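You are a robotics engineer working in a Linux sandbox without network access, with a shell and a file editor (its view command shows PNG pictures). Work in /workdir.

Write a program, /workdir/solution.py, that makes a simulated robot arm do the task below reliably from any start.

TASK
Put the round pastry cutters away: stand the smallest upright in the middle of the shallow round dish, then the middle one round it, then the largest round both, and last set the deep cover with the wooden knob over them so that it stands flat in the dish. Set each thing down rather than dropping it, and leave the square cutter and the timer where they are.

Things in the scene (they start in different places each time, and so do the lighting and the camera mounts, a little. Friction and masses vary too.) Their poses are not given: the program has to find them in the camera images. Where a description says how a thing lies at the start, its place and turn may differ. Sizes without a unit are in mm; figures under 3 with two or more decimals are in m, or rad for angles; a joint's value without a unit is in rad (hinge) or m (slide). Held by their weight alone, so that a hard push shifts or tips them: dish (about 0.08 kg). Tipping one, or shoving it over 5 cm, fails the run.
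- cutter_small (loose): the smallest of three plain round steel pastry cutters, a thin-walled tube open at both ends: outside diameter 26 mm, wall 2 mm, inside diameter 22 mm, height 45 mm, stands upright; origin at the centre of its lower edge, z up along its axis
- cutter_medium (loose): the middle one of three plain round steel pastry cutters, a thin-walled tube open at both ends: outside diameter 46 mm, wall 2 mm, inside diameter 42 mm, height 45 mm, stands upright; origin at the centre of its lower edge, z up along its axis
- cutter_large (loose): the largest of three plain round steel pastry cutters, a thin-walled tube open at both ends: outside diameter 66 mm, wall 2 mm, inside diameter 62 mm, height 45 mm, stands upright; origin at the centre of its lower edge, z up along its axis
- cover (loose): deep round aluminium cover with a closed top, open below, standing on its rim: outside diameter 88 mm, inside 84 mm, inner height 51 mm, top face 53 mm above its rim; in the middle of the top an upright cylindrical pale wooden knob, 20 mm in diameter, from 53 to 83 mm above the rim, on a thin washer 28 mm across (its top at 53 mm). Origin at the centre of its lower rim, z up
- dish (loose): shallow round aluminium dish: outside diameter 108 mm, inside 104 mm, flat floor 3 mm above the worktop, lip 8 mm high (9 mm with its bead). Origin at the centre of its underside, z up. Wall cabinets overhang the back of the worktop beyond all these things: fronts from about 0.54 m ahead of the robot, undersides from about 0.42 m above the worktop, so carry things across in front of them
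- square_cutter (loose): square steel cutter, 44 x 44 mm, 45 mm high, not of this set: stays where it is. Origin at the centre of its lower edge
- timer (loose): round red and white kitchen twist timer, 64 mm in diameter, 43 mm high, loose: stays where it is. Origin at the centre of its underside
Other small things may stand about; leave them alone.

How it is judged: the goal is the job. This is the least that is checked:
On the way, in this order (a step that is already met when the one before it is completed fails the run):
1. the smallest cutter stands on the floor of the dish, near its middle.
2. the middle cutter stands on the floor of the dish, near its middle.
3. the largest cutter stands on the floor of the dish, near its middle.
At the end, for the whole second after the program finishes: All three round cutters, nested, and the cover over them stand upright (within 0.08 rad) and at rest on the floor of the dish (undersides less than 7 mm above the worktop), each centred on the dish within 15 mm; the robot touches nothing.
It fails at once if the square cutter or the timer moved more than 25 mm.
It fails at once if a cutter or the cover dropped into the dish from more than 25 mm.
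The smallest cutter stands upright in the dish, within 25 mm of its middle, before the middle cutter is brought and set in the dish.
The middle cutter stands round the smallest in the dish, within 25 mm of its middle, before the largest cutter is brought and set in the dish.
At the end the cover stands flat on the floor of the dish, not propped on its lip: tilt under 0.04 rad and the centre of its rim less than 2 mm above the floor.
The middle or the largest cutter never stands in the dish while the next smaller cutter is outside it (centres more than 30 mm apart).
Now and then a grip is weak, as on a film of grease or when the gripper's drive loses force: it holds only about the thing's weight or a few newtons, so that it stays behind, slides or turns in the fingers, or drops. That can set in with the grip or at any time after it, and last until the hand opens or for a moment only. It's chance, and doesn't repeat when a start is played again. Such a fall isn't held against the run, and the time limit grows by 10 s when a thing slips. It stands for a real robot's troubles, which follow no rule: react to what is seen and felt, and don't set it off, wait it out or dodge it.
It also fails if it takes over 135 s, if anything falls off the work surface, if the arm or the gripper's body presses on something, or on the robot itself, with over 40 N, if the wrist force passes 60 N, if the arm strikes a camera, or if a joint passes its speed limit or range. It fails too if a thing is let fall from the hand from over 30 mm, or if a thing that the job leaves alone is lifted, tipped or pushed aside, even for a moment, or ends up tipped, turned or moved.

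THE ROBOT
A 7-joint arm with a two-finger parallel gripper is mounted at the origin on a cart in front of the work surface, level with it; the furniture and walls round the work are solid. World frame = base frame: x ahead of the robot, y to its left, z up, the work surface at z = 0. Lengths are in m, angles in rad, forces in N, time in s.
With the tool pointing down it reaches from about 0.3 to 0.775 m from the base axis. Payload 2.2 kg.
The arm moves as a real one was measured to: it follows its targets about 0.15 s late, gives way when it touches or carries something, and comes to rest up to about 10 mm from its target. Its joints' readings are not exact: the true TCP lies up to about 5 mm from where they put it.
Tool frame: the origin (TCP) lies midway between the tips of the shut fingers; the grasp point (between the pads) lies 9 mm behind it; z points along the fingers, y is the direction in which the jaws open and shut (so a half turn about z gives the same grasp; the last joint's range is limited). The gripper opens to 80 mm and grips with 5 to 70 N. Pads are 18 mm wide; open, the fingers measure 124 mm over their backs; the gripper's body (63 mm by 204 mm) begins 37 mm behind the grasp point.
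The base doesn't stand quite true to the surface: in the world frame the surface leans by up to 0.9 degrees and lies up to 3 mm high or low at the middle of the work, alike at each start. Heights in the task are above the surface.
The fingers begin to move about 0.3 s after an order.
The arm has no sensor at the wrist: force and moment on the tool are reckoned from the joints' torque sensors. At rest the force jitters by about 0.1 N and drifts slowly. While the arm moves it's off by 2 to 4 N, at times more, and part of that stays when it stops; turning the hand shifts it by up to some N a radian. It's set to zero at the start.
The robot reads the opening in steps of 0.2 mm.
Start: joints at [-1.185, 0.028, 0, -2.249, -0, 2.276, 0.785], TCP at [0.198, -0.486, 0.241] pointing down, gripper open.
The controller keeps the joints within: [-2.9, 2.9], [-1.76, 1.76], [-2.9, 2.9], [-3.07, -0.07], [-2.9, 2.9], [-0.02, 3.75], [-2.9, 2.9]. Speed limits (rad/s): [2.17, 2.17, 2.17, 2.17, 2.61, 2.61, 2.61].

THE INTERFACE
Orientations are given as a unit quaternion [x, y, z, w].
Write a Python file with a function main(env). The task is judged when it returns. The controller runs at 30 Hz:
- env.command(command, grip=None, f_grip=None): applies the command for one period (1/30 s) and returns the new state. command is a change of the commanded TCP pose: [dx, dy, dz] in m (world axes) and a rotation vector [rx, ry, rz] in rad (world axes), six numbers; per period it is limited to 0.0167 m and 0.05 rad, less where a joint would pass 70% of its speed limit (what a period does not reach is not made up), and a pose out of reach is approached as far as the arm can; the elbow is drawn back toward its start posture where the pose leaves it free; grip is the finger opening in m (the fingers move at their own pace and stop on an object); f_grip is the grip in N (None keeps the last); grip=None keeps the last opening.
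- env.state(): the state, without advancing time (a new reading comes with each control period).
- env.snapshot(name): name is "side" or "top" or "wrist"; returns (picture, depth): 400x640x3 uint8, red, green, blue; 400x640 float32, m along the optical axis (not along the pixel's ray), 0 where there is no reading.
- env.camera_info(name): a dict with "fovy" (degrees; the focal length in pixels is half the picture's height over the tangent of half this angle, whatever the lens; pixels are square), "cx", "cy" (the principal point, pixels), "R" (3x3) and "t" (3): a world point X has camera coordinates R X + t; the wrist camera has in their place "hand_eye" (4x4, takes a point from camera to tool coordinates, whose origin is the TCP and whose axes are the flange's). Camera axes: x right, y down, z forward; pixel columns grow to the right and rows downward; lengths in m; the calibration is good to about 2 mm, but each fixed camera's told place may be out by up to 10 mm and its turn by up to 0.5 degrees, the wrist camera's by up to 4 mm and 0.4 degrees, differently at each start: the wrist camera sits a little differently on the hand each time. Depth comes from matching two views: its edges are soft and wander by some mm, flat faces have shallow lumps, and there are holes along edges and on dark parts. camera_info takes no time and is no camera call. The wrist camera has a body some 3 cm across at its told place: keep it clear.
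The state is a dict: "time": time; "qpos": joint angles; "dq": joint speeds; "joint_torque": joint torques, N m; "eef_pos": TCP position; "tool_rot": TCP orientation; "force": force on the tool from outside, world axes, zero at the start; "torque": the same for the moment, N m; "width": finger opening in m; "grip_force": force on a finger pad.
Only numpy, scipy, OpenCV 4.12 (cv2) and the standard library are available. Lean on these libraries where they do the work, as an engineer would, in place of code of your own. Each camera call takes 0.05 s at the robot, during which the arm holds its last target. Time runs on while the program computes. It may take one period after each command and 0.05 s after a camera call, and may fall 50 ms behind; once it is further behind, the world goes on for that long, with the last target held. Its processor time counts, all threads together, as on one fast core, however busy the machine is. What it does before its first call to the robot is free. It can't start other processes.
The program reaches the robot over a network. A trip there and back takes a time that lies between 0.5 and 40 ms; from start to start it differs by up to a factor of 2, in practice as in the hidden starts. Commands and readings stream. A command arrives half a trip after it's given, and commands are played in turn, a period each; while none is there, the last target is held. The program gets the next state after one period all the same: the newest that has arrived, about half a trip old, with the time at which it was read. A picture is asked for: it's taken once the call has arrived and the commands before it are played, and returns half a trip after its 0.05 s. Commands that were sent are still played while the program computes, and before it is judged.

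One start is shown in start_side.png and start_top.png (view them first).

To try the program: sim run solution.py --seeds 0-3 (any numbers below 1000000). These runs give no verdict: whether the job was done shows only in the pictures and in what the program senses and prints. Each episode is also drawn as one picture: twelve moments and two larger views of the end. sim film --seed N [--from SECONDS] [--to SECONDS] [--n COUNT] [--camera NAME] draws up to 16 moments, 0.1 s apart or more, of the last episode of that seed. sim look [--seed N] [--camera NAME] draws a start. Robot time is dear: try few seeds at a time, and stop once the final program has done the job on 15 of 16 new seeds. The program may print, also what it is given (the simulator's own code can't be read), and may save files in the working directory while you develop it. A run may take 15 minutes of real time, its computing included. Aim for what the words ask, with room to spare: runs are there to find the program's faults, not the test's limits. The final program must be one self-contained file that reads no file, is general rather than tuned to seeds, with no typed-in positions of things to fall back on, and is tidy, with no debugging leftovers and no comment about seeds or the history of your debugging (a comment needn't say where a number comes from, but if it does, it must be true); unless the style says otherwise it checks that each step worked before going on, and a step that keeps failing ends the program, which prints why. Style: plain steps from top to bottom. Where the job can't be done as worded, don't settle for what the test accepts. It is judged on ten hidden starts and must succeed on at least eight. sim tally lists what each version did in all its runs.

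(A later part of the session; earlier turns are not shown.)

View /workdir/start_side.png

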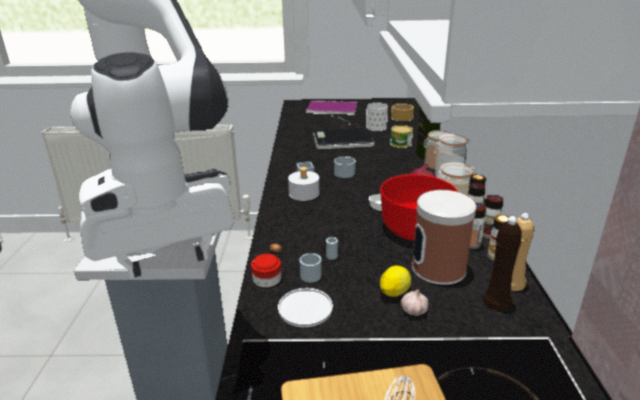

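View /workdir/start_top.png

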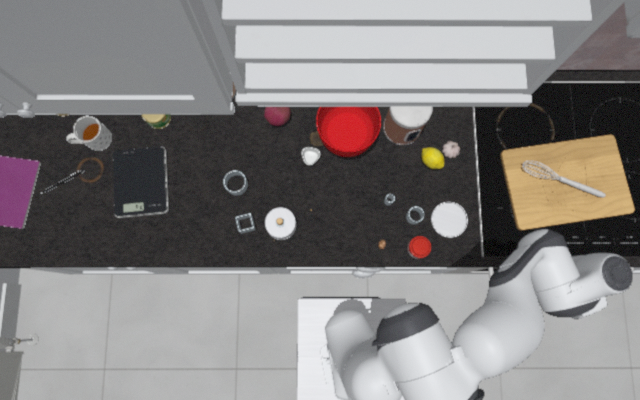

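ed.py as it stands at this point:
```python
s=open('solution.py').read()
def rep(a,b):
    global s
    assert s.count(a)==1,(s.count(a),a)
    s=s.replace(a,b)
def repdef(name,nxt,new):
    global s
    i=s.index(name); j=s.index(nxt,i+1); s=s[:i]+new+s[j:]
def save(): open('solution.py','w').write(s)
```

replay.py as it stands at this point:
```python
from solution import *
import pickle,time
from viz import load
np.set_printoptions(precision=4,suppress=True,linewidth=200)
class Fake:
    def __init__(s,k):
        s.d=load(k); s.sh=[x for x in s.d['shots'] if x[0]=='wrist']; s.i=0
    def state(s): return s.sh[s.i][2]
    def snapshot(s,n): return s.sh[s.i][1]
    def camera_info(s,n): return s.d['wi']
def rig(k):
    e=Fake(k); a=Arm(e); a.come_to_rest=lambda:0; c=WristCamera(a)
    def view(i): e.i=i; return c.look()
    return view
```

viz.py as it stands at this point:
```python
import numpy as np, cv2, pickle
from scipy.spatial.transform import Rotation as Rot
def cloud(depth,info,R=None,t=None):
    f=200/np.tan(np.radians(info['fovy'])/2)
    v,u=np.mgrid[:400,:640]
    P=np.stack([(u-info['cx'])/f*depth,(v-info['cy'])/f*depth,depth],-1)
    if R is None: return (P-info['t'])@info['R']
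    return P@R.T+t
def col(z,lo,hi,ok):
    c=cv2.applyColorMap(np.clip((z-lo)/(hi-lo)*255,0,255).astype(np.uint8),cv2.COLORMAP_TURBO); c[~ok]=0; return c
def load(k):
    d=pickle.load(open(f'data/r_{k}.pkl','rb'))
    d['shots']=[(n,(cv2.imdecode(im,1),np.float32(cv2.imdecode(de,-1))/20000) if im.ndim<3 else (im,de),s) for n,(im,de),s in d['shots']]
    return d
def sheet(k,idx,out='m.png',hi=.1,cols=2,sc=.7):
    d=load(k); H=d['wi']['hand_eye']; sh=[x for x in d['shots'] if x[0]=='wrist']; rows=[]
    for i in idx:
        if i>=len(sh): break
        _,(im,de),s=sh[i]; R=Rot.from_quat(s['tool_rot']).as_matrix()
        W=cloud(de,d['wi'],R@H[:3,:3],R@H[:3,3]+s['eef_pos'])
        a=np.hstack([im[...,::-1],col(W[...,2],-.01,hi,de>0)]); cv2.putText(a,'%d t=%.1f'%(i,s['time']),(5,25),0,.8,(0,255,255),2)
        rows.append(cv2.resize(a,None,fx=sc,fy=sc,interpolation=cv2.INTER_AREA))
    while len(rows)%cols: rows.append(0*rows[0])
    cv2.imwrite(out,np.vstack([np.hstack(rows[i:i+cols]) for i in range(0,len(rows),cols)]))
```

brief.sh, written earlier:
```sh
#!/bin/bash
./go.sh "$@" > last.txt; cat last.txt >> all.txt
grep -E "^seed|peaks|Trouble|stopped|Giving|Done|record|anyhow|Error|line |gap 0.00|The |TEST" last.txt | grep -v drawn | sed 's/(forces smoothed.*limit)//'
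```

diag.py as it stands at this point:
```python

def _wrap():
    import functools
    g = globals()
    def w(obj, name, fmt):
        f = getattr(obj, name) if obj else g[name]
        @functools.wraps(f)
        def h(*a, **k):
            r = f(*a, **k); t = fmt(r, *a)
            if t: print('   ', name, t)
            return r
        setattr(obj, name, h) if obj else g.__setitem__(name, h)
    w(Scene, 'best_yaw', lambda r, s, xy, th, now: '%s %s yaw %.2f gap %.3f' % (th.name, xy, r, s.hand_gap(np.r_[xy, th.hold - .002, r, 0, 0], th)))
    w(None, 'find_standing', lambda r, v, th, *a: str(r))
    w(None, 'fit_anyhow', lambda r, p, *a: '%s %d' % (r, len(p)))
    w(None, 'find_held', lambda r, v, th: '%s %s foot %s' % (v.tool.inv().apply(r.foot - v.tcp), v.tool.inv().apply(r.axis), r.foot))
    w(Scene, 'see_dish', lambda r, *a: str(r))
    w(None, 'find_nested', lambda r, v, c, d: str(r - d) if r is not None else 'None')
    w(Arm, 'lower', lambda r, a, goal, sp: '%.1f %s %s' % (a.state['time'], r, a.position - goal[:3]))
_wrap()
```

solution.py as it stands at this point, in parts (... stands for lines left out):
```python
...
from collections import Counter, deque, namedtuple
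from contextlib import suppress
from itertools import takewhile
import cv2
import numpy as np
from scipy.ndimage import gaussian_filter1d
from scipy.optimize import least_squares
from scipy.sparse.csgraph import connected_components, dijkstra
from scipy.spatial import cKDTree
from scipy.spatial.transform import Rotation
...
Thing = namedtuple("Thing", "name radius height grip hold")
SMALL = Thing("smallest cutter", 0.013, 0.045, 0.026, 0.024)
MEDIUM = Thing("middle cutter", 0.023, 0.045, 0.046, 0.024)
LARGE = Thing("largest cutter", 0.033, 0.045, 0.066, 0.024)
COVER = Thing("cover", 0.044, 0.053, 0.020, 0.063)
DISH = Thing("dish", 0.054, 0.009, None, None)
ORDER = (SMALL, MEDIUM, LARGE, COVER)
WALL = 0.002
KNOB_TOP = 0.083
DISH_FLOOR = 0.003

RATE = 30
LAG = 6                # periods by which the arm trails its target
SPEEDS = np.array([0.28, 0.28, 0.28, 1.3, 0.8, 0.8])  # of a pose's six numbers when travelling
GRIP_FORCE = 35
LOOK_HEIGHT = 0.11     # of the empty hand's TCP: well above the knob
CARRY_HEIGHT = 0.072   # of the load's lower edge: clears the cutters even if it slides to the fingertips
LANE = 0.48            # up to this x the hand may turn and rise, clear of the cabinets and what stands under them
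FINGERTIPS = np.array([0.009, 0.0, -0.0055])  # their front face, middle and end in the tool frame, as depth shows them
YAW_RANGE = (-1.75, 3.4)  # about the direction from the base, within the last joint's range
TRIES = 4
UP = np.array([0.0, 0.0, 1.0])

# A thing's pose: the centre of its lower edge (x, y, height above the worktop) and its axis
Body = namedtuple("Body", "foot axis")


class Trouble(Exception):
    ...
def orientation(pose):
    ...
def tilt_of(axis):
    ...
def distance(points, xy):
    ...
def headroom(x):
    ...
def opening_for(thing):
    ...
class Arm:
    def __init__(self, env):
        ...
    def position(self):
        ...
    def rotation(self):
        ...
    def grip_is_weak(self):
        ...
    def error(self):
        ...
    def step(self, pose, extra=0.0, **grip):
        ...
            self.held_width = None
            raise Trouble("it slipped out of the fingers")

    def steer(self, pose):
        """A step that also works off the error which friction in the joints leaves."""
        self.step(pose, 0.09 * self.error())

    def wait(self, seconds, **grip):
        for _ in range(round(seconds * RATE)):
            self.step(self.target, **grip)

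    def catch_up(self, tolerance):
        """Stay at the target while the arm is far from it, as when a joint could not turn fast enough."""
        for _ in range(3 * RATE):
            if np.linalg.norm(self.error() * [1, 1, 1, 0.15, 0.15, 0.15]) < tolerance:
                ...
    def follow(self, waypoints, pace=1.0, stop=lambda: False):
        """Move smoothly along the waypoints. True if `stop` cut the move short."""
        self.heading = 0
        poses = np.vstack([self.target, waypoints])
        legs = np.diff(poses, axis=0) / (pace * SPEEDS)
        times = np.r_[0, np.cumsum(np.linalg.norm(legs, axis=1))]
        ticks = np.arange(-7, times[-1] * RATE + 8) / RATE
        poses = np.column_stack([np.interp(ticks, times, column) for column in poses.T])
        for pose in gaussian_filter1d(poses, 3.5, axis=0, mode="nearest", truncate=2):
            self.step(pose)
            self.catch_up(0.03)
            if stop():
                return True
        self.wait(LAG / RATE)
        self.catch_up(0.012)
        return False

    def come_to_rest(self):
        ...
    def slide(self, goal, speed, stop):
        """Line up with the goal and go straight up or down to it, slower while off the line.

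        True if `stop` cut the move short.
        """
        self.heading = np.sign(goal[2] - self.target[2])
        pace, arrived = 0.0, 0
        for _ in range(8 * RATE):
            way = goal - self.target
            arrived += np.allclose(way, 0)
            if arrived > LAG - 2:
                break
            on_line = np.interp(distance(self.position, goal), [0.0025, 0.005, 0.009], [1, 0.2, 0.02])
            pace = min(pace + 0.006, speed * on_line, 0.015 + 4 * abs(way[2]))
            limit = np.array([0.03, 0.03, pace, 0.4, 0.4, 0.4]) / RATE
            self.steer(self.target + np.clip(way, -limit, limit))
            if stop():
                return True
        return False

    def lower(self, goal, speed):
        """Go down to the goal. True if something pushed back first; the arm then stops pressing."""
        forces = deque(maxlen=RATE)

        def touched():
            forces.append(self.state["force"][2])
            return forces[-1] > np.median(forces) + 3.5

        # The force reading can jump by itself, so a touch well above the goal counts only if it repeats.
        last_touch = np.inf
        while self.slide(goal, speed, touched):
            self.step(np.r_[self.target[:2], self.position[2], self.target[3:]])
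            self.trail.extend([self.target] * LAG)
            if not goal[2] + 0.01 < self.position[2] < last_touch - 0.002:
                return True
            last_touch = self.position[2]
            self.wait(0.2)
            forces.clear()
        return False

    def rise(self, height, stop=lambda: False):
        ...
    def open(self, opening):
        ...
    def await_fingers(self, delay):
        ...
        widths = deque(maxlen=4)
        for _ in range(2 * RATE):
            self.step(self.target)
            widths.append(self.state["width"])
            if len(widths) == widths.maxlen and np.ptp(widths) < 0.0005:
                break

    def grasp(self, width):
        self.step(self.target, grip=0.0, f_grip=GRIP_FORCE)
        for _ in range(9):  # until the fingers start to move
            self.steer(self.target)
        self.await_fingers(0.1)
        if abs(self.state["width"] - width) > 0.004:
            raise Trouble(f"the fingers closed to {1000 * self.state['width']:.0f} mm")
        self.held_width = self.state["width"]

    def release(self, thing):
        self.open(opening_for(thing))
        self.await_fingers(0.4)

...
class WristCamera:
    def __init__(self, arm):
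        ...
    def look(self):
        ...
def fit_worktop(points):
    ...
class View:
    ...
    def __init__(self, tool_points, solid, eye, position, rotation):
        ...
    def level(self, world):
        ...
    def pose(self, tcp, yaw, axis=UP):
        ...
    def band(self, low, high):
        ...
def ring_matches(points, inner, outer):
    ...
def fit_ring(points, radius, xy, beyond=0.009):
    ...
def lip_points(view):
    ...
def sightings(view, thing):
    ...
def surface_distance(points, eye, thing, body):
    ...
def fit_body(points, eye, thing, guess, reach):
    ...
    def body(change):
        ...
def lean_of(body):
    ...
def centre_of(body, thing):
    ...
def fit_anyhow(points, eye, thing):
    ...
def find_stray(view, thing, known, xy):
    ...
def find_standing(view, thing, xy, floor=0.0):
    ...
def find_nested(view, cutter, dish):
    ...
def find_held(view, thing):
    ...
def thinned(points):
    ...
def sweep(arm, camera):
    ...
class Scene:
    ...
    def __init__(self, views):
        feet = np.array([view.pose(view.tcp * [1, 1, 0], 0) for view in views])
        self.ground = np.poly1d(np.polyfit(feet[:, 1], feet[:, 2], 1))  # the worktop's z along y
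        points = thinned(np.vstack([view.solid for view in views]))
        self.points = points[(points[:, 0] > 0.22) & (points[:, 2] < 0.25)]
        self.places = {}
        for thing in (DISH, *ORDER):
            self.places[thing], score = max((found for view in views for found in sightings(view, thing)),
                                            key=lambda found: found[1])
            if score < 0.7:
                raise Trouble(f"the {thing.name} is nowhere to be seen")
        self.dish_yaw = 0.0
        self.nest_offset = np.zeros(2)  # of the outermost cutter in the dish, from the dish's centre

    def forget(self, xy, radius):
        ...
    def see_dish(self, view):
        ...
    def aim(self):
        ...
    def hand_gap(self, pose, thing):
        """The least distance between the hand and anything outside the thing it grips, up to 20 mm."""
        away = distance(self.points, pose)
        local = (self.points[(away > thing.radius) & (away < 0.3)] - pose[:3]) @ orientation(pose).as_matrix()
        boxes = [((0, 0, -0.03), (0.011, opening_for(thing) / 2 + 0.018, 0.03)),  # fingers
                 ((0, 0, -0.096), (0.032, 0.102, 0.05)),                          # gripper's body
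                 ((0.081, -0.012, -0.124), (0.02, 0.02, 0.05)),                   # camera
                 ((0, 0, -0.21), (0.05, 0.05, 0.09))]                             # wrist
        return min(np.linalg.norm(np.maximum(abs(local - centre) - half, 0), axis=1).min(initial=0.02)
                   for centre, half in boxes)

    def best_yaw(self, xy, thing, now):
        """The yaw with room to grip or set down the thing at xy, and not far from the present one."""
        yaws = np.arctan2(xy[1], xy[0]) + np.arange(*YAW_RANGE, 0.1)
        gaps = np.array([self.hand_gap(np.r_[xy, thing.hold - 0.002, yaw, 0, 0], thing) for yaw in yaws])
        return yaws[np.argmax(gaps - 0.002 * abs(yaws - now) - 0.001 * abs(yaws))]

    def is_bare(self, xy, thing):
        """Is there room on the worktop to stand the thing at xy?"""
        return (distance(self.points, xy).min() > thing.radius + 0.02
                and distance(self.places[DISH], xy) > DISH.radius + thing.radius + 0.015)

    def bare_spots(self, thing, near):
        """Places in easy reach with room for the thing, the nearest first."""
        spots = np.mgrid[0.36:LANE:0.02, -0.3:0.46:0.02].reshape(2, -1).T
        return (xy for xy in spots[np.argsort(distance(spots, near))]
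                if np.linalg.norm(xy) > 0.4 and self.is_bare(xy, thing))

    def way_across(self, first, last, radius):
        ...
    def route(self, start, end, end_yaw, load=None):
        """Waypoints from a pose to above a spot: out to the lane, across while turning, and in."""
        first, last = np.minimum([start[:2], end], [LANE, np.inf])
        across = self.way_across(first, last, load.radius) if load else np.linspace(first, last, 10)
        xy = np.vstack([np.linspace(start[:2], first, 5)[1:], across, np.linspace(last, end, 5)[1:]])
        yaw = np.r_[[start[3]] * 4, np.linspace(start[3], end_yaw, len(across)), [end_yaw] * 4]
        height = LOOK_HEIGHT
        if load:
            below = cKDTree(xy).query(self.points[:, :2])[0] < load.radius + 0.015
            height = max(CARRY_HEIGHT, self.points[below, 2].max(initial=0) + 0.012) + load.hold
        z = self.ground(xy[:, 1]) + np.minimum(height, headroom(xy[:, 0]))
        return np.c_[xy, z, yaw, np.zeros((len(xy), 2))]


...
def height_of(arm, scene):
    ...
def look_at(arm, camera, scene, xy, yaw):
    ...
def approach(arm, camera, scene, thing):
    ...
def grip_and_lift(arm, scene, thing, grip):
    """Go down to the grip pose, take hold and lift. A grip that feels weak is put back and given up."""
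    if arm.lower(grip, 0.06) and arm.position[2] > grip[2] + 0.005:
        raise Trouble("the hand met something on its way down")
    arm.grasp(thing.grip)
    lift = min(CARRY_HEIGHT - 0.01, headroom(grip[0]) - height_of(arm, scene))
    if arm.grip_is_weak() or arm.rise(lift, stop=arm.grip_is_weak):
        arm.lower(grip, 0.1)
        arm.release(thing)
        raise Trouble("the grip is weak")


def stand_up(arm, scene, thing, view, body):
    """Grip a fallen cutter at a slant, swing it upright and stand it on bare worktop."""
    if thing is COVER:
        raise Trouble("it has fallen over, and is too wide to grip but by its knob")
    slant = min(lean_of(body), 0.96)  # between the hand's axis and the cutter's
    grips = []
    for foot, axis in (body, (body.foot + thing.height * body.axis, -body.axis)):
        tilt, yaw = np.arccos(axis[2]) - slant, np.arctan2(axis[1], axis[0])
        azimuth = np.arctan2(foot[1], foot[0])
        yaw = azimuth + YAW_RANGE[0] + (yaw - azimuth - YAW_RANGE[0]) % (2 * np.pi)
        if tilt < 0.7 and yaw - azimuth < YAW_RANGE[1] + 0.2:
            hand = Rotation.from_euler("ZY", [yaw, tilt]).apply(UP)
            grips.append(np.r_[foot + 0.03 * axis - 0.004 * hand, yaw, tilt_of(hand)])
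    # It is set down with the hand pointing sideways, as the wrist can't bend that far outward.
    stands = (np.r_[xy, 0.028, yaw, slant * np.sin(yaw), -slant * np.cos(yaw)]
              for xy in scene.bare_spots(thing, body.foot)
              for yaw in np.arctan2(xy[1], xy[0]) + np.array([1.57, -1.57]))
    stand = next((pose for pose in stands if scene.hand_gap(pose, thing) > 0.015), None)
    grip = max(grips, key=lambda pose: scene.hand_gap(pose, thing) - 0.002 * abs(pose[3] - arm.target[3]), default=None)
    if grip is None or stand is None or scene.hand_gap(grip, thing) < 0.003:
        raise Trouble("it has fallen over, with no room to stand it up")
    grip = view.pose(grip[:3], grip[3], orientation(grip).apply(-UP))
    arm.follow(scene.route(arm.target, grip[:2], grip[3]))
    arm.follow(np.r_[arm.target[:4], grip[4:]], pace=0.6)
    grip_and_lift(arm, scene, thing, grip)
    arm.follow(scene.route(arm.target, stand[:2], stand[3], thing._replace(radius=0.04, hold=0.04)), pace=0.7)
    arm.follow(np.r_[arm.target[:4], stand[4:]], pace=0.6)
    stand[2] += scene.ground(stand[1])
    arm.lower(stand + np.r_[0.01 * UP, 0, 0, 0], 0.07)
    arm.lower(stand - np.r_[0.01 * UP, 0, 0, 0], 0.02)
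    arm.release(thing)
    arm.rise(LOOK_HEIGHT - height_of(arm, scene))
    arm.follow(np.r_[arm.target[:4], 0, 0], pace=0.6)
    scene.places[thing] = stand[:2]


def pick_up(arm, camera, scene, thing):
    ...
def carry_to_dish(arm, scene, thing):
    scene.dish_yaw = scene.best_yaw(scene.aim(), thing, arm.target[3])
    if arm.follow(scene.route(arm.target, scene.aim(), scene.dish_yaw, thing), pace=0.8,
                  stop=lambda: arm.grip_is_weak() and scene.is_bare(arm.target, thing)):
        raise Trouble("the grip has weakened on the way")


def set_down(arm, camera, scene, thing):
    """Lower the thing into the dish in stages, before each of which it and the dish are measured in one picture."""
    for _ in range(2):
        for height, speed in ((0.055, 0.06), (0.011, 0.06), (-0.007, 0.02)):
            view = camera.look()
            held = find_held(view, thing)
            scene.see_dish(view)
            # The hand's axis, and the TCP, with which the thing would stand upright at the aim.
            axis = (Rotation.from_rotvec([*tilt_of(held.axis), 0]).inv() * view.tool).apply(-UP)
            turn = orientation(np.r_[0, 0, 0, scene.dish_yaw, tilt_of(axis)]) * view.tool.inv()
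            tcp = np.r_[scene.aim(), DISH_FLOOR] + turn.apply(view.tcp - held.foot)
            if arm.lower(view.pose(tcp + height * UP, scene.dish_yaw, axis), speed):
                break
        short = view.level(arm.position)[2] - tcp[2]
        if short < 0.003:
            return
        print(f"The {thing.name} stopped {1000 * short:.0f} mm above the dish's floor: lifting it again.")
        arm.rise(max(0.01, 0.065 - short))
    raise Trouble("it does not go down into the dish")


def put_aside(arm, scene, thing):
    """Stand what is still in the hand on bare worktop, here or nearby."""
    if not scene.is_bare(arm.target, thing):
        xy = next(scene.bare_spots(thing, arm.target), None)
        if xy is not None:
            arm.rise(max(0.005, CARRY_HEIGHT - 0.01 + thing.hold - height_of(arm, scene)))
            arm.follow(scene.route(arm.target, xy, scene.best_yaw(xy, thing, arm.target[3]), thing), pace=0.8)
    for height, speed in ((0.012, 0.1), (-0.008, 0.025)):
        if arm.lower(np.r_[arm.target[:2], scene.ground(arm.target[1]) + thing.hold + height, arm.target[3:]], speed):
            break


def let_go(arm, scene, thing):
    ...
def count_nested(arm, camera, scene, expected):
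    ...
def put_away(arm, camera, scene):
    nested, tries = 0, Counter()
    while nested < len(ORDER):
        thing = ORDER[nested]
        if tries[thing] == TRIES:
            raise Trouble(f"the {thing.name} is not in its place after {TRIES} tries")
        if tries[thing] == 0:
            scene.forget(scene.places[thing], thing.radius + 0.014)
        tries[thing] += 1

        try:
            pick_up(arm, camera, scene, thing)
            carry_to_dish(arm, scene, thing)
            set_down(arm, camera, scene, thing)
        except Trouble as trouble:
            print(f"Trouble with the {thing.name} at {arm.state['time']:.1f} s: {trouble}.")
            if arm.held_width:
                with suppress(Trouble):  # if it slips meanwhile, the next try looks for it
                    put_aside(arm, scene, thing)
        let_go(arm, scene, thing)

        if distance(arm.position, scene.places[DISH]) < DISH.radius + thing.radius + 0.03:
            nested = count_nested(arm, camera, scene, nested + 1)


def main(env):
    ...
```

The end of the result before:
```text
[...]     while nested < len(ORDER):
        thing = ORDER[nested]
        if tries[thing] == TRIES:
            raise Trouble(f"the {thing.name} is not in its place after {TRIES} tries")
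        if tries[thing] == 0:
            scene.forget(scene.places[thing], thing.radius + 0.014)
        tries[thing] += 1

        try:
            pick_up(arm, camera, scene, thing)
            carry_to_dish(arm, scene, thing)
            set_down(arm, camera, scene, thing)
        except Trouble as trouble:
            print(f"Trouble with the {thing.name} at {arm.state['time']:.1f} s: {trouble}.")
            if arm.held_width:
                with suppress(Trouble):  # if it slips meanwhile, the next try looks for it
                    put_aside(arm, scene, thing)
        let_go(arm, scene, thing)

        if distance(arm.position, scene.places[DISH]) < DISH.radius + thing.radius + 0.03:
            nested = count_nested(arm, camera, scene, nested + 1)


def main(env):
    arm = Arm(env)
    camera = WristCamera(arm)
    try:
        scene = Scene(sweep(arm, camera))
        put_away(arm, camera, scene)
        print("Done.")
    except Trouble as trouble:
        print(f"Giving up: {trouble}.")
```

```bash
cd /workdir; python3 - <<'E'
from ed import *
rep('''    def wait(self, seconds, **grip):
        for _ in range(round(seconds * RATE)):
            self.step(self.target, **grip)''','''    def wait(self, seconds):
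        for _ in range(round(seconds * RATE)):
            self.step(self.target)''')
rep('''            if arrived > LAG - 2:
                break
''','''            if arrived > LAG - 2:
                return False
''')
rep('''            if stop():
                return True
        return False

    def lower(self, goal, speed):''','''            if stop():
                return True
        raise Trouble("the arm does not reach its target")

    def lower(self, goal, speed, touch_expected=False):''')
rep("so a touch well above the goal counts","so an unexpected touch counts")
rep("if not goal[2] + 0.01 < self.position[2] < last_touch - 0.002:","if touch_expected or self.position[2] > last_touch - 0.002:")
rep('''        if abs(self.state["width"] - width) > 0.004:
            raise Trouble(f"the fingers closed to {1000 * self.state['width']:.0f} mm")
        self.held_width = self.state["width"]
''','''        width = self.state["width"]
        if abs(width - thing.grip) > 0.004:
            self.release(thing)
            raise Trouble(f"the fingers closed to {1000 * width:.0f} mm")
        self.held_width = width
''')
rep("def grasp(self, width):","def grasp(self, thing):")
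rep("arm.grasp(thing.grip)","arm.grasp(thing)")
rep("        arm.lower(grip, 0.1)\n","        arm.lower(grip, 0.1, touch_expected=True)\n")
rep("arm.lower(stand - np.r_[0.01 * UP, 0, 0, 0], 0.02)","arm.lower(stand - np.r_[0.01 * UP, 0, 0, 0], 0.02, touch_expected=True)")
rep("scene.dish_yaw, axis), speed):","scene.dish_yaw, axis), speed, touch_expected=height < 0):")
rep('''        if arm.lower(np.r_[arm.target[:2], scene.ground(arm.target[1]) + thing.hold + height, arm.target[3:]], speed):
''','''        goal = np.r_[arm.target[:2], scene.ground(arm.target[1]) + thing.hold + height, arm.target[3:]]
        if arm.lower(goal, speed, touch_expected=height < 0):
''')
rep("arm.grip_is_weak() and scene.is_bare(arm.target, thing)","arm.grip_is_weak() and scene.can_put_down(arm.target, thing)")
rep("    if not scene.is_bare(arm.target, thing):","    if not scene.can_put_down(arm.target, thing):")
rep('''    def bare_spots''','''    def can_put_down(self, pose, thing):
        """Is there room for both the thing and the hand straight below this pose?"""
        return self.is_bare(pose, thing) and self.hand_gap(np.r_[pose[:2], thing.hold, pose[3:]], thing) > 0.008

    def bare_spots''')
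rep('''    arm.release(thing)
    if height_of(arm, scene) < thing.hold + 0.025:
        arm.rise(thing.hold + 0.033 - height_of(arm, scene))
''','''    if arm.held_width:
        arm.release(thing)
    if height_of(arm, scene) < thing.hold + 0.025:
        arm.rise(thing.hold + 0.033 - height_of(arm, scene))
    if arm.state["width"] < thing.grip + 0.004:  # shut after a slip, perhaps inside a cutter until now
        arm.release(thing)
''')
rep('''RATE = 30
LAG = 6                # periods by which the arm trails its target
SPEEDS = np.array([0.28, 0.28, 0.28, 1.3, 0.8, 0.8])  # of a pose's six numbers when travelling
GRIP_FORCE = 35
''','''RATE = 30
LAG = 6                # periods by which the arm trails its target
GRIP_FORCE = 35
TRIES = 4              # for each thing
''')
rep('''YAW_RANGE = (-1.75, 3.4)  # about the direction from the base, within the last joint's range
TRIES = 4
''','''YAW_RANGE = (-1.75, 3.4)  # about the direction from the base, within the last joint's range
SPEEDS = np.array([0.28, 0.28, 0.28, 1.3, 0.8, 0.8])  # of a pose's six numbers when travelling
''')
save()
E
sed -i 's/lambda r, a, goal, sp:/lambda r, a, goal, sp, *x:/' diag.py; ./brief.sh 16-23 | grep -v "stands in the dish, [0-4]"
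```

```text
seed 16: ran (75.98 s, 1.25 s of it while the program computed)
  peaks : {'wrist_N': 5.38, 'joint_speed': 0.38}
    The cover stands flat in the dish, 3.5 mm from its middle.
    Done.
    record 9774
seed 17: ran (70.4 s, 1.48 s of it while the program computed)
  peaks : {'wrist_N': 5.95, 'joint_speed': 0.52}
    The cover stands flat in the dish, 2.5 mm from its middle.
    Done.
    record 9892
seed 18: ran (87.22 s, 1.44 s of it while the program computed)
  peaks : {'wrist_N': 8.52, 'joint_speed': 0.34}
    Trouble with the smallest cutter at 17.9 s: the grip is weak.
        best_yaw middle cutter [ 0.545  -0.0993] yaw -0.03 gap 0.000
    The cover stands flat in the dish, 3.2 mm from its middle.
    Done.
    record 7997
seed 19: ran (80.83 s, 1.37 s of it while the program computed)
  peaks : {'wrist_N': 6.01, 'joint_speed': 0.45}
    Trouble with the cover at 64.8 s: the grip is weak.
    The cover stands flat in the dish, 1.7 mm from its middle.
    Done.
    record 0039
seed 20: ran (70.52 s, 1.35 s of it while the program computed)
  peaks : {'wrist_N': 5.03, 'joint_speed': 0.55}
        best_yaw middle cutter [0.5076 0.0807] yaw 0.21 gap 0.006
    The cover stands flat in the dish, 2.5 mm from its middle.
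    Done.
    record 2292
seed 21: ran (70.83 s, 1.49 s of it while the program computed)
  peaks : {'wrist_N': 5.47, 'joint_speed': 0.34}
        best_yaw middle cutter [ 0.5321 -0.1274] yaw 0.02 gap 0.001
        best_yaw largest cutter [0.4875 0.0357] yaw 0.52 gap 0.009
    The cover stands flat in the dish, 1.6 mm from its middle.
    Done.
    record 2578
seed 22: ran (77.89 s, 1.14 s of it while the program computed)
  peaks : {'wrist_N': 4.55, 'joint_speed': 0.54}
    The cover stands flat in the dish, 1.8 mm from its middle.
    Done.
    record 6034
seed 23: ran (71.34 s, 1.31 s of it while the program computed)
  peaks : {'wrist_N': 5.95, 'joint_speed': 0.34}
        best_yaw middle cutter [ 0.5405 -0.1527] yaw 0.37 gap 0.004
    The cover stands flat in the dish, 2.8 mm from its middle.
    Done.
    record 9328
```

```bash
cd /workdir; cat > t6.py <<'E'
from replay import *
from viz import col
import sys
ims=[]
for k,th,yw in (('7997',MEDIUM,-.03),('2292',MEDIUM,.21),('2578',MEDIUM,.02),('9328',MEDIUM,.37)):
  V=rig(k); sc=Scene([V(i) for i in range(1,6)])
  for t in ORDER[:ORDER.index(th)+1]: sc.forget(sc.places[t],t.radius+.014)
  xy=sc.places[th]; yaws=np.arctan2(xy[1],xy[0])+np.arange(*YAW_RANGE,.1)
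  for h in (.022,.028): print(k,h,' '.join('%d'%(1000*sc.hand_gap(np.r_[xy,h,y,0,0],th)) for y in yaws))
  o=np.zeros((350,400,3),np.uint8); P=sc.points[np.argsort(sc.points[:,2])]
  C=col(P[:,2:],0,.18,np.ones((len(P),1),bool))[:,0]
  px=lambda p:(int((xy[1]+.2-p[1])*1000),int((.74-p[0])*1000))
  for p,c in zip(P,C): cv2.circle(o,px(p),1,c.tolist(),-1)
  R=orientation(np.r_[0,0,0,yw,0,0])
  for c,h in (((0,0),(.032,.102)),((.081,-.012),(.02,.02)),((0,0),(.011,.052))):
    q=[px(np.r_[xy,0]+R.apply([c[0]+a*h[0],c[1]+b*h[1],0])) for a,b in ((1,1),(1,-1),(-1,-1),(-1,1))]; cv2.polylines(o,[np.array(q)],True,(255,255,255))
  ims.append(o)
cv2.imwrite('m.png',cv2.resize(np.vstack([np.hstack(ims[:2]),np.hstack(ims[2:])]),None,fx=1.5,fy=1.5))
E
python3 t6.py; grep -B1 -A4 "middle cutter \[ 0.545" last.txt; sim film --seed 18 --from 38 --to 46 --n 8 --camera side
```

View /workdir/m.png

```text
7997 0.022 0 0 0 0 0 0 0 0 0 0 0 0 0 0 0 0 0 0 0 0 0 0 0 0 0 0 0 0 0 0 0 0 0 0 0 0 0 0 0 0 0 0 0 0 0 0 0 0 0 0 0 0
7997 0.028 0 0 0 0 0 0 0 0 0 0 0 0 0 0 0 0 0 0 0 0 0 0 0 0 0 0 0 0 0 0 0 0 0 0 0 0 0 0 0 0 0 0 0 0 0 0 0 0 0 0 0 0
2292 0.022 0 0 0 0 0 0 0 0 0 0 0 0 0 0 0 0 0 0 5 0 0 0 0 0 0 0 0 0 0 0 0 0 0 0 0 0 3 3 3 2 3 6 8 10 8 7 7 7 7 7 2 0
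2292 0.028 0 0 0 0 0 0 0 0 0 0 0 0 0 0 0 0 0 0 5 0 0 0 0 0 0 0 0 0 0 0 0 0 0 0 0 0 3 4 3 3 6 7 10 13 13 13 13 13 13 11 2 0
2578 0.022 0 0 0 0 0 0 0 0 0 0 0 0 0 0 0 0 0 0 0 0 0 0 0 0 0 0 0 0 0 0 0 0 0 0 0 0 0 0 0 0 0 0 0 0 0 0 0 0 0 0 0 4
2578 0.028 0 0 0 0 0 0 0 0 0 0 0 0 0 0 0 0 0 0 0 0 0 0 0 0 0 0 0 0 0 0 0 0 0 0 0 0 0 0 0 0 0 0 0 0 0 0 0 0 0 0 0 4
9328 0.022 0 0 0 0 0 0 0 0 0 0 0 0 0 0 0 0 0 0 0 0 0 0 0 0 4 0 0 0 0 0 0 0 0 0 0 0 0 0 0 0 0 0 0 0 0 0 0 0 0 0 0 3
9328 0.028 0 0 0 0 0 0 0 0 0 0 0 0 0 0 0 0 0 0 0 0 0 0 0 0 4 0 0 0 0 0 0 0 0 0 0 0 0 0 0 0 0 0 0 0 0 0 0 0 0 0 0 3
    The smallest cutter stands in the dish, 1.2 mm from its middle.
        best_yaw middle cutter [ 0.545  -0.0993] yaw -0.03 gap 0.000
        find_standing Body(foot=array([ 0.5458, -0.0984,  0.0003]), axis=array([-0.014 , -0.0088,  0.9999]))
        lower 37.4 False [ 0.001  -0.0008 -0.0026]
        lower 38.7 False [-0.0024  0.0002 -0.0023]
        best_yaw middle cutter [ 0.3782 -0.2929] yaw -0.01 gap 0.020
picture: /workdir/pics/part_2_18.png
```

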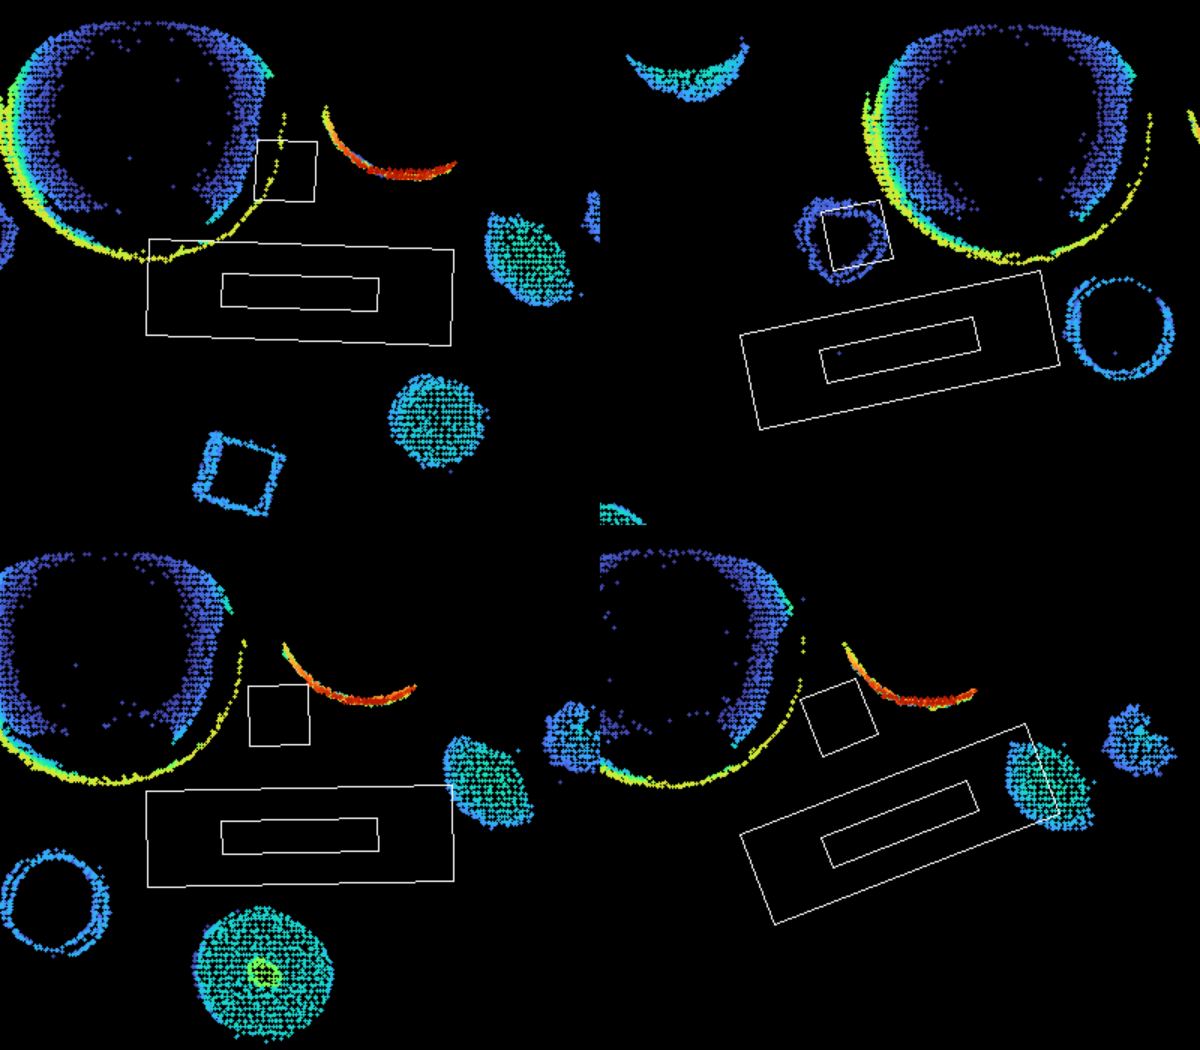

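```bash
cd /workdir; cat > t7.py <<'E'
from replay import *
V=rig('7997'); sc=Scene([V(i) for i in range(1,6)])
for t in ORDER: sc.forget(sc.places[t],t.radius+.014)
sc.points=sc.points[sc.points[:,0]>.53]
sc.points=sc.points[cKDTree(sc.points).query_ball_point(sc.points,.008,return_length=True)>3]
ys=np.arange(.12,-.27,-.02)
for top,tilts in ((3.4,[0]),(3.62,[0]),(3.4,[0,.25])):
  print(top,tilts); print('     ',' '.join('%3d'%round(y*100) for y in ys))
  for x in (.57,.56,.55,.54,.53,.52,.51,.5):
    row=[]
    for y in ys:
      if distance(sc.points,np.array([x,y])).min()<.013+.03: row.append('  .'); continue
      row.append('%3d'%(1000*max(sc.hand_gap(np.r_[x,y,.022,w,t*np.sin(w),-t*np.cos(w)],SMALL) for w in np.arctan2(y,x)+np.linspace(-1.75,top,56) for t in tilts)))
    print('%.2f '%x,' '.join(row))
E
python3 t7.py
```

View /workdir/pics/part_2_18.png

```text
3.4 [0]
       12  10   8   6   4   2   0  -2  -4  -6  -8 -10 -12 -14 -16 -18 -20 -22 -24 -26
0.57    .   .   .   .   .   .   .   .   .   .   .   0   0   0   0   0   .   .   .   .
0.56    .   .   .   .   .   .   .   .   .   .   .   0   0   0   0   2   .   .   .   .
0.55    .   .   .   .   .   .   .   .   .   .   6   0   0   0   4   9   .   .   .   .
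0.54    .   .   .   .   .   .   .   .   .   .   2   0   1   4   8  15   .   .   .   .
0.53    .   .   .  10   .   .   .   .   9  10  11  10   9  10  13  20   .   .   .   .
0.52    .   .  18  19  19  15  13  15  18  20  20  19  18  15  19  20  20   .   .   .
0.51   20  20  20  20  20  20  20  20  20  20  20  20  20  20  20  20  20   .   .   .
0.50   20  20  20  20  20  20  20  20  20  20  20  20  20  20  20  20  20  20   .   .
3.62 [0]
       12  10   8   6   4   2   0  -2  -4  -6  -8 -10 -12 -14 -16 -18 -20 -22 -24 -26
0.57    .   .   .   .   .   .   .   .   .   .   .   0   0   0   0   0   .   .   .   .
0.56    .   .   .   .   .   .   .   .   .   .   .   0   2   0   5   3   .   .   .   .
0.55    .   .   .   .   .   .   .   .   .   .   6   9  10   9   8   9   .   .   .   .
0.54    .   .   .   .   .   .   .   .   .   .  15  19  20  10   8  15   .   .   .   .
0.53    .   .   .  10   .   .   .   .  11  18  20  20  20  11  13  20   .   .   .   .
0.52    .   .  17  19  19  15  13  15  20  20  20  20  20  16  19  20  20   .   .   .
0.51   20  20  20  20  20  20  20  20  20  20  20  20  20  20  20  20  20   .   .   .
0.50   20  20  20  20  20  20  20  20  20  20  20  20  20  20  20  20  20  20   .   .
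3.4 [0, 0.25]
       12  10   8   6   4   2   0  -2  -4  -6  -8 -10 -12 -14 -16 -18 -20 -22 -24 -26
0.57    .   .   .   .   .   .   .   .   .   .   .   2   5   0   1   1   .   .   .   .
0.56    .   .   .   .   .   .   .   .   .   .   .   3   7   2   2   2   .   .   .   .
0.55    .   .   .   .   .   .   .   .   .   .   6   5  10   8   4   9   .   .   .   .
0.54    .   .   .   .   .   .   .   .   .   .   4   7  12  11   8  15   .   .   .   .
0.53    .   .   .  10   .   .   .   .   9  10  11  10  17  16  14  20   .   .   .   .
0.52    .   .  18  19  19  15  13  15  18  20  20  19  20  20  20  20  20   .   .   .
0.51   20  20  20  20  20  20  20  20  20  20  20  20  20  20  20  20  20   .   .   .
0.50   20  20  20  20  20  20  20  20  20  20  20  20  20  20  20  20  20  20   .   .
```

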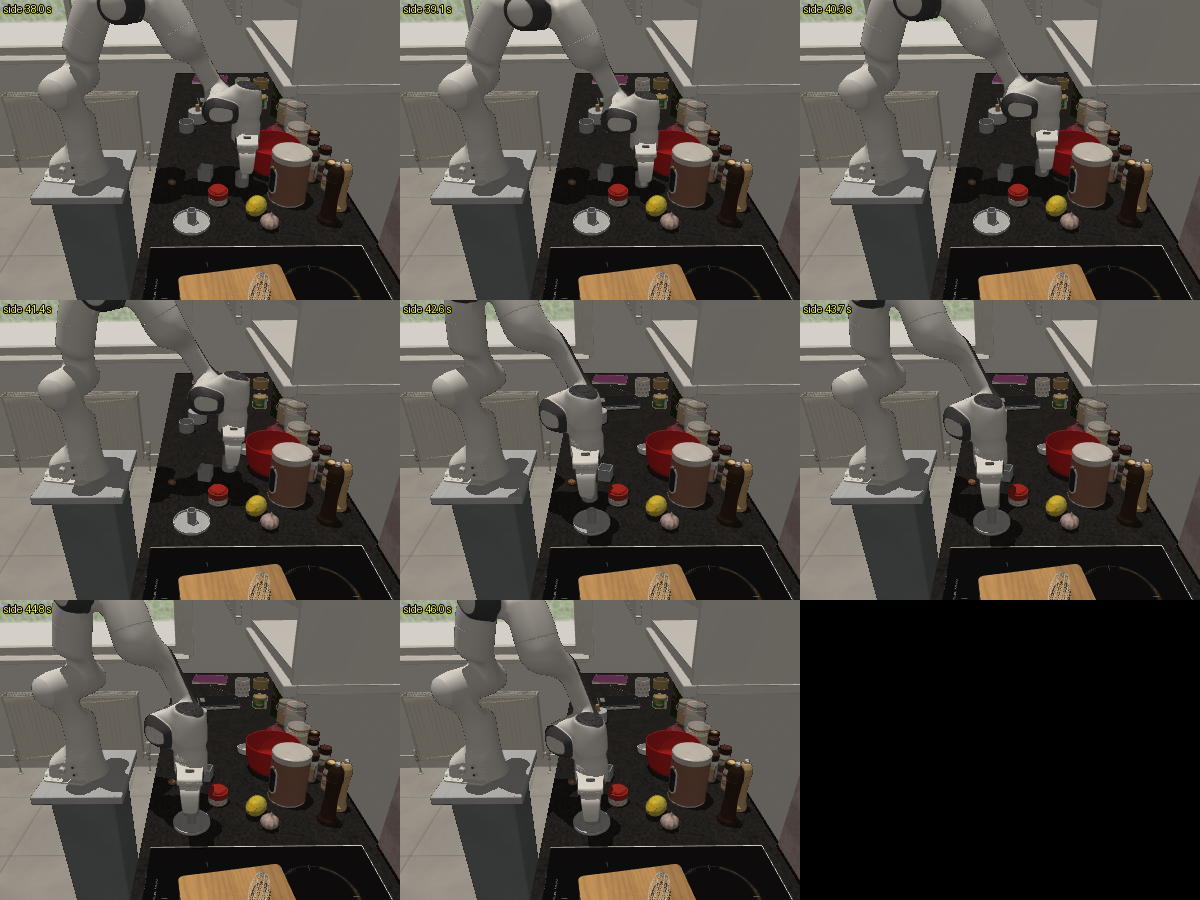

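```bash
cd /workdir; python3 - <<'E'
from ed import *
rep("YAW_RANGE = (-1.75, 3.4)","YAW_RANGE = (-1.75, 3.6)")
rep("YAW_RANGE[1] + 0.2","YAW_RANGE[1]")
rep('''        self.points = points[(points[:, 0] > 0.22) & (points[:, 2] < 0.25)]
''','''        company = cKDTree(points).query_ball_point(points, 0.008, return_length=True)
        self.points = points[(points[:, 0] > 0.22) & (points[:, 2] < 0.25) & (company > 3)]
''')
rep("up to 20 mm.","up to 20 mm; < 0 if they overlap.")
rep('''(0.05, 0.05, 0.09))]                             # wrist
        return min(np.linalg.norm(np.maximum(abs(local - centre) - half, 0), axis=1).min(initial=0.02)
                   for centre, half in boxes)
''','''(0.045, 0.045, 0.09))]                           # wrist
        outside = np.vstack([abs(local - centre) - half for centre, half in boxes])
        return np.min(np.linalg.norm(np.maximum(outside, 0), axis=1) + np.minimum(outside.max(axis=1), 0), initial=0.02)
''')
repdef("        yaws = np.arctan2(xy[1], xy[0]) + np.arange(*YAW","    def is_bare",'''        turns = np.linspace(*YAW_RANGE, 72)
        yaws = np.arctan2(xy[1], xy[0]) + turns
        gaps = [self.hand_gap(np.r_[xy, thing.hold - 0.002, yaw, 0, 0], thing) for yaw in yaws]
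        room = np.interp(gaps, [-0.03, 0.005, 0.012, 0.02], [-7, 0, 0.7, 1.1])
        effort = 0.12 * abs(yaws - now) + 0.04 * abs(yaws) + np.interp(turns, [3.2, YAW_RANGE[1]], [0, 0.15])
        return yaws[np.argmax(room - effort)]

''')
rep('''        height = LOOK_HEIGHT
        if load:''','''        yaw = np.minimum(yaw, np.arctan2(xy[:, 1], xy[:, 0]) + YAW_RANGE[1] + 0.03)
        height = LOOK_HEIGHT
        if load:''')
save()
E
awk 'length>120' solution.py; ./brief.sh 18 >/dev/null; grep -E "^seed|peaks|best_yaw|The |Trouble|Done|Giv" last.txt; for s in 21 128; do ./brief.sh $s > /dev/null;  grep -E "^seed|peaks|best_yaw|The |Trouble|Done|Giv|record" last.txt; done
```

```text
        """The least distance between the hand and anything outside the thing it grips, up to 20 mm; < 0 if they overlap."""
seed 18: ran (88.83 s, 1.88 s of it while the program computed)
  peaks (forces smoothed over 0.04 s; joint_speed as a share of its limit): {'wrist_N': 6.28, 'joint_speed': 0.41}
        best_yaw smallest cutter [0.5352 0.2111] yaw -0.02 gap 0.020
    Trouble with the smallest cutter at 17.1 s: the grip is weak.
        best_yaw smallest cutter [0.536  0.2123] yaw -0.02 gap 0.020
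        best_yaw smallest cutter [ 0.3763 -0.2949] yaw -0.00 gap 0.020
    The smallest cutter stands in the dish, 1.5 mm from its middle.
        best_yaw middle cutter [ 0.545  -0.0993] yaw 3.42 gap 0.013
        best_yaw middle cutter [ 0.3783 -0.293 ] yaw 1.89 gap 0.020
    The middle cutter stands in the dish, 0.8 mm from its middle.
        best_yaw largest cutter [0.3491 0.3221] yaw 1.78 gap 0.020
        best_yaw largest cutter [ 0.3788 -0.2924] yaw 1.74 gap 0.020
    The largest cutter stands in the dish, 1.5 mm from its middle.
        best_yaw cover [0.398 0.43 ] yaw 1.71 gap 0.020
        best_yaw cover [ 0.3785 -0.2923] yaw 1.66 gap 0.020
    The cover stands flat in the dish, 1.1 mm from its middle.
    Done.
seed 18 drawn, picture: /workdir/pics/film_36_18.png
seed 21: ran (74.14 s, 2.03 s of it while the program computed)
  peaks (forces smoothed over 0.04 s; joint_speed as a share of its limit): {'wrist_N': 4.32, 'joint_speed': 0.41}
        best_yaw smallest cutter [0.4033 0.2729] yaw -0.02 gap 0.020
        best_yaw smallest cutter [ 0.4455 -0.3312] yaw -0.05 gap 0.020
    The smallest cutter stands in the dish, 1.4 mm from its middle.
        best_yaw middle cutter [ 0.5321 -0.1274] yaw 3.29 gap 0.018
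        best_yaw middle cutter [ 0.4464 -0.3299] yaw 2.51 gap 0.020
    The middle cutter stands in the dish, 0.7 mm from its middle.
        best_yaw largest cutter [0.4875 0.0357] yaw 3.52 gap 0.020
        best_yaw largest cutter [ 0.4472 -0.3285] yaw 2.51 gap 0.020
    The largest cutter stands in the dish, 1.3 mm from its middle.
        best_yaw cover [ 0.44  -0.104] yaw 2.54 gap 0.020
        best_yaw cover [ 0.447  -0.3288] yaw 2.51 gap 0.020
    The cover stands flat in the dish, 0.7 mm from its middle.
    Done.
    record 2578
seed 21 drawn, picture: /workdir/pics/film_37_21.png
seed 128: ran (88.28 s, 2.24 s of it while the program computed)
  peaks (forces smoothed over 0.04 s; joint_speed as a share of its limit): {'wrist_N': 7.87, 'joint_speed': 0.57}
        best_yaw smallest cutter [ 0.5609 -0.1365] yaw 3.36 gap 0.003
        best_yaw smallest cutter [ 0.4664 -0.334 ] yaw 2.75 gap 0.020
    The smallest cutter stands in the dish, 0.6 mm from its middle.
        best_yaw middle cutter [0.4705 0.0936] yaw 2.74 gap 0.020
        best_yaw middle cutter [ 0.4678 -0.3331] yaw 2.76 gap 0.020
    The middle cutter stands in the dish, 1.8 mm from its middle.
        best_yaw largest cutter [0.3562 0.4243] yaw 2.74 gap 0.020
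        best_yaw largest cutter [ 0.4683 -0.3334] yaw 2.76 gap 0.020
    Trouble with the largest cutter at 53.3 s: the grip has weakened on the way.
        best_yaw largest cutter [0.446  0.3432] yaw 2.75 gap 0.020
        best_yaw largest cutter [ 0.4683 -0.3334] yaw 2.76 gap 0.020
    The largest cutter stands in the dish, 2.6 mm from its middle.
        best_yaw cover [ 0.362 -0.238] yaw 2.57 gap 0.020
        best_yaw cover [ 0.4688 -0.3338] yaw 2.53 gap 0.020
    The cover stands flat in the dish, 2.9 mm from its middle.
    Done.
    record 8043
seed 128 drawn, picture: /workdir/pics/film_38_128.png
```

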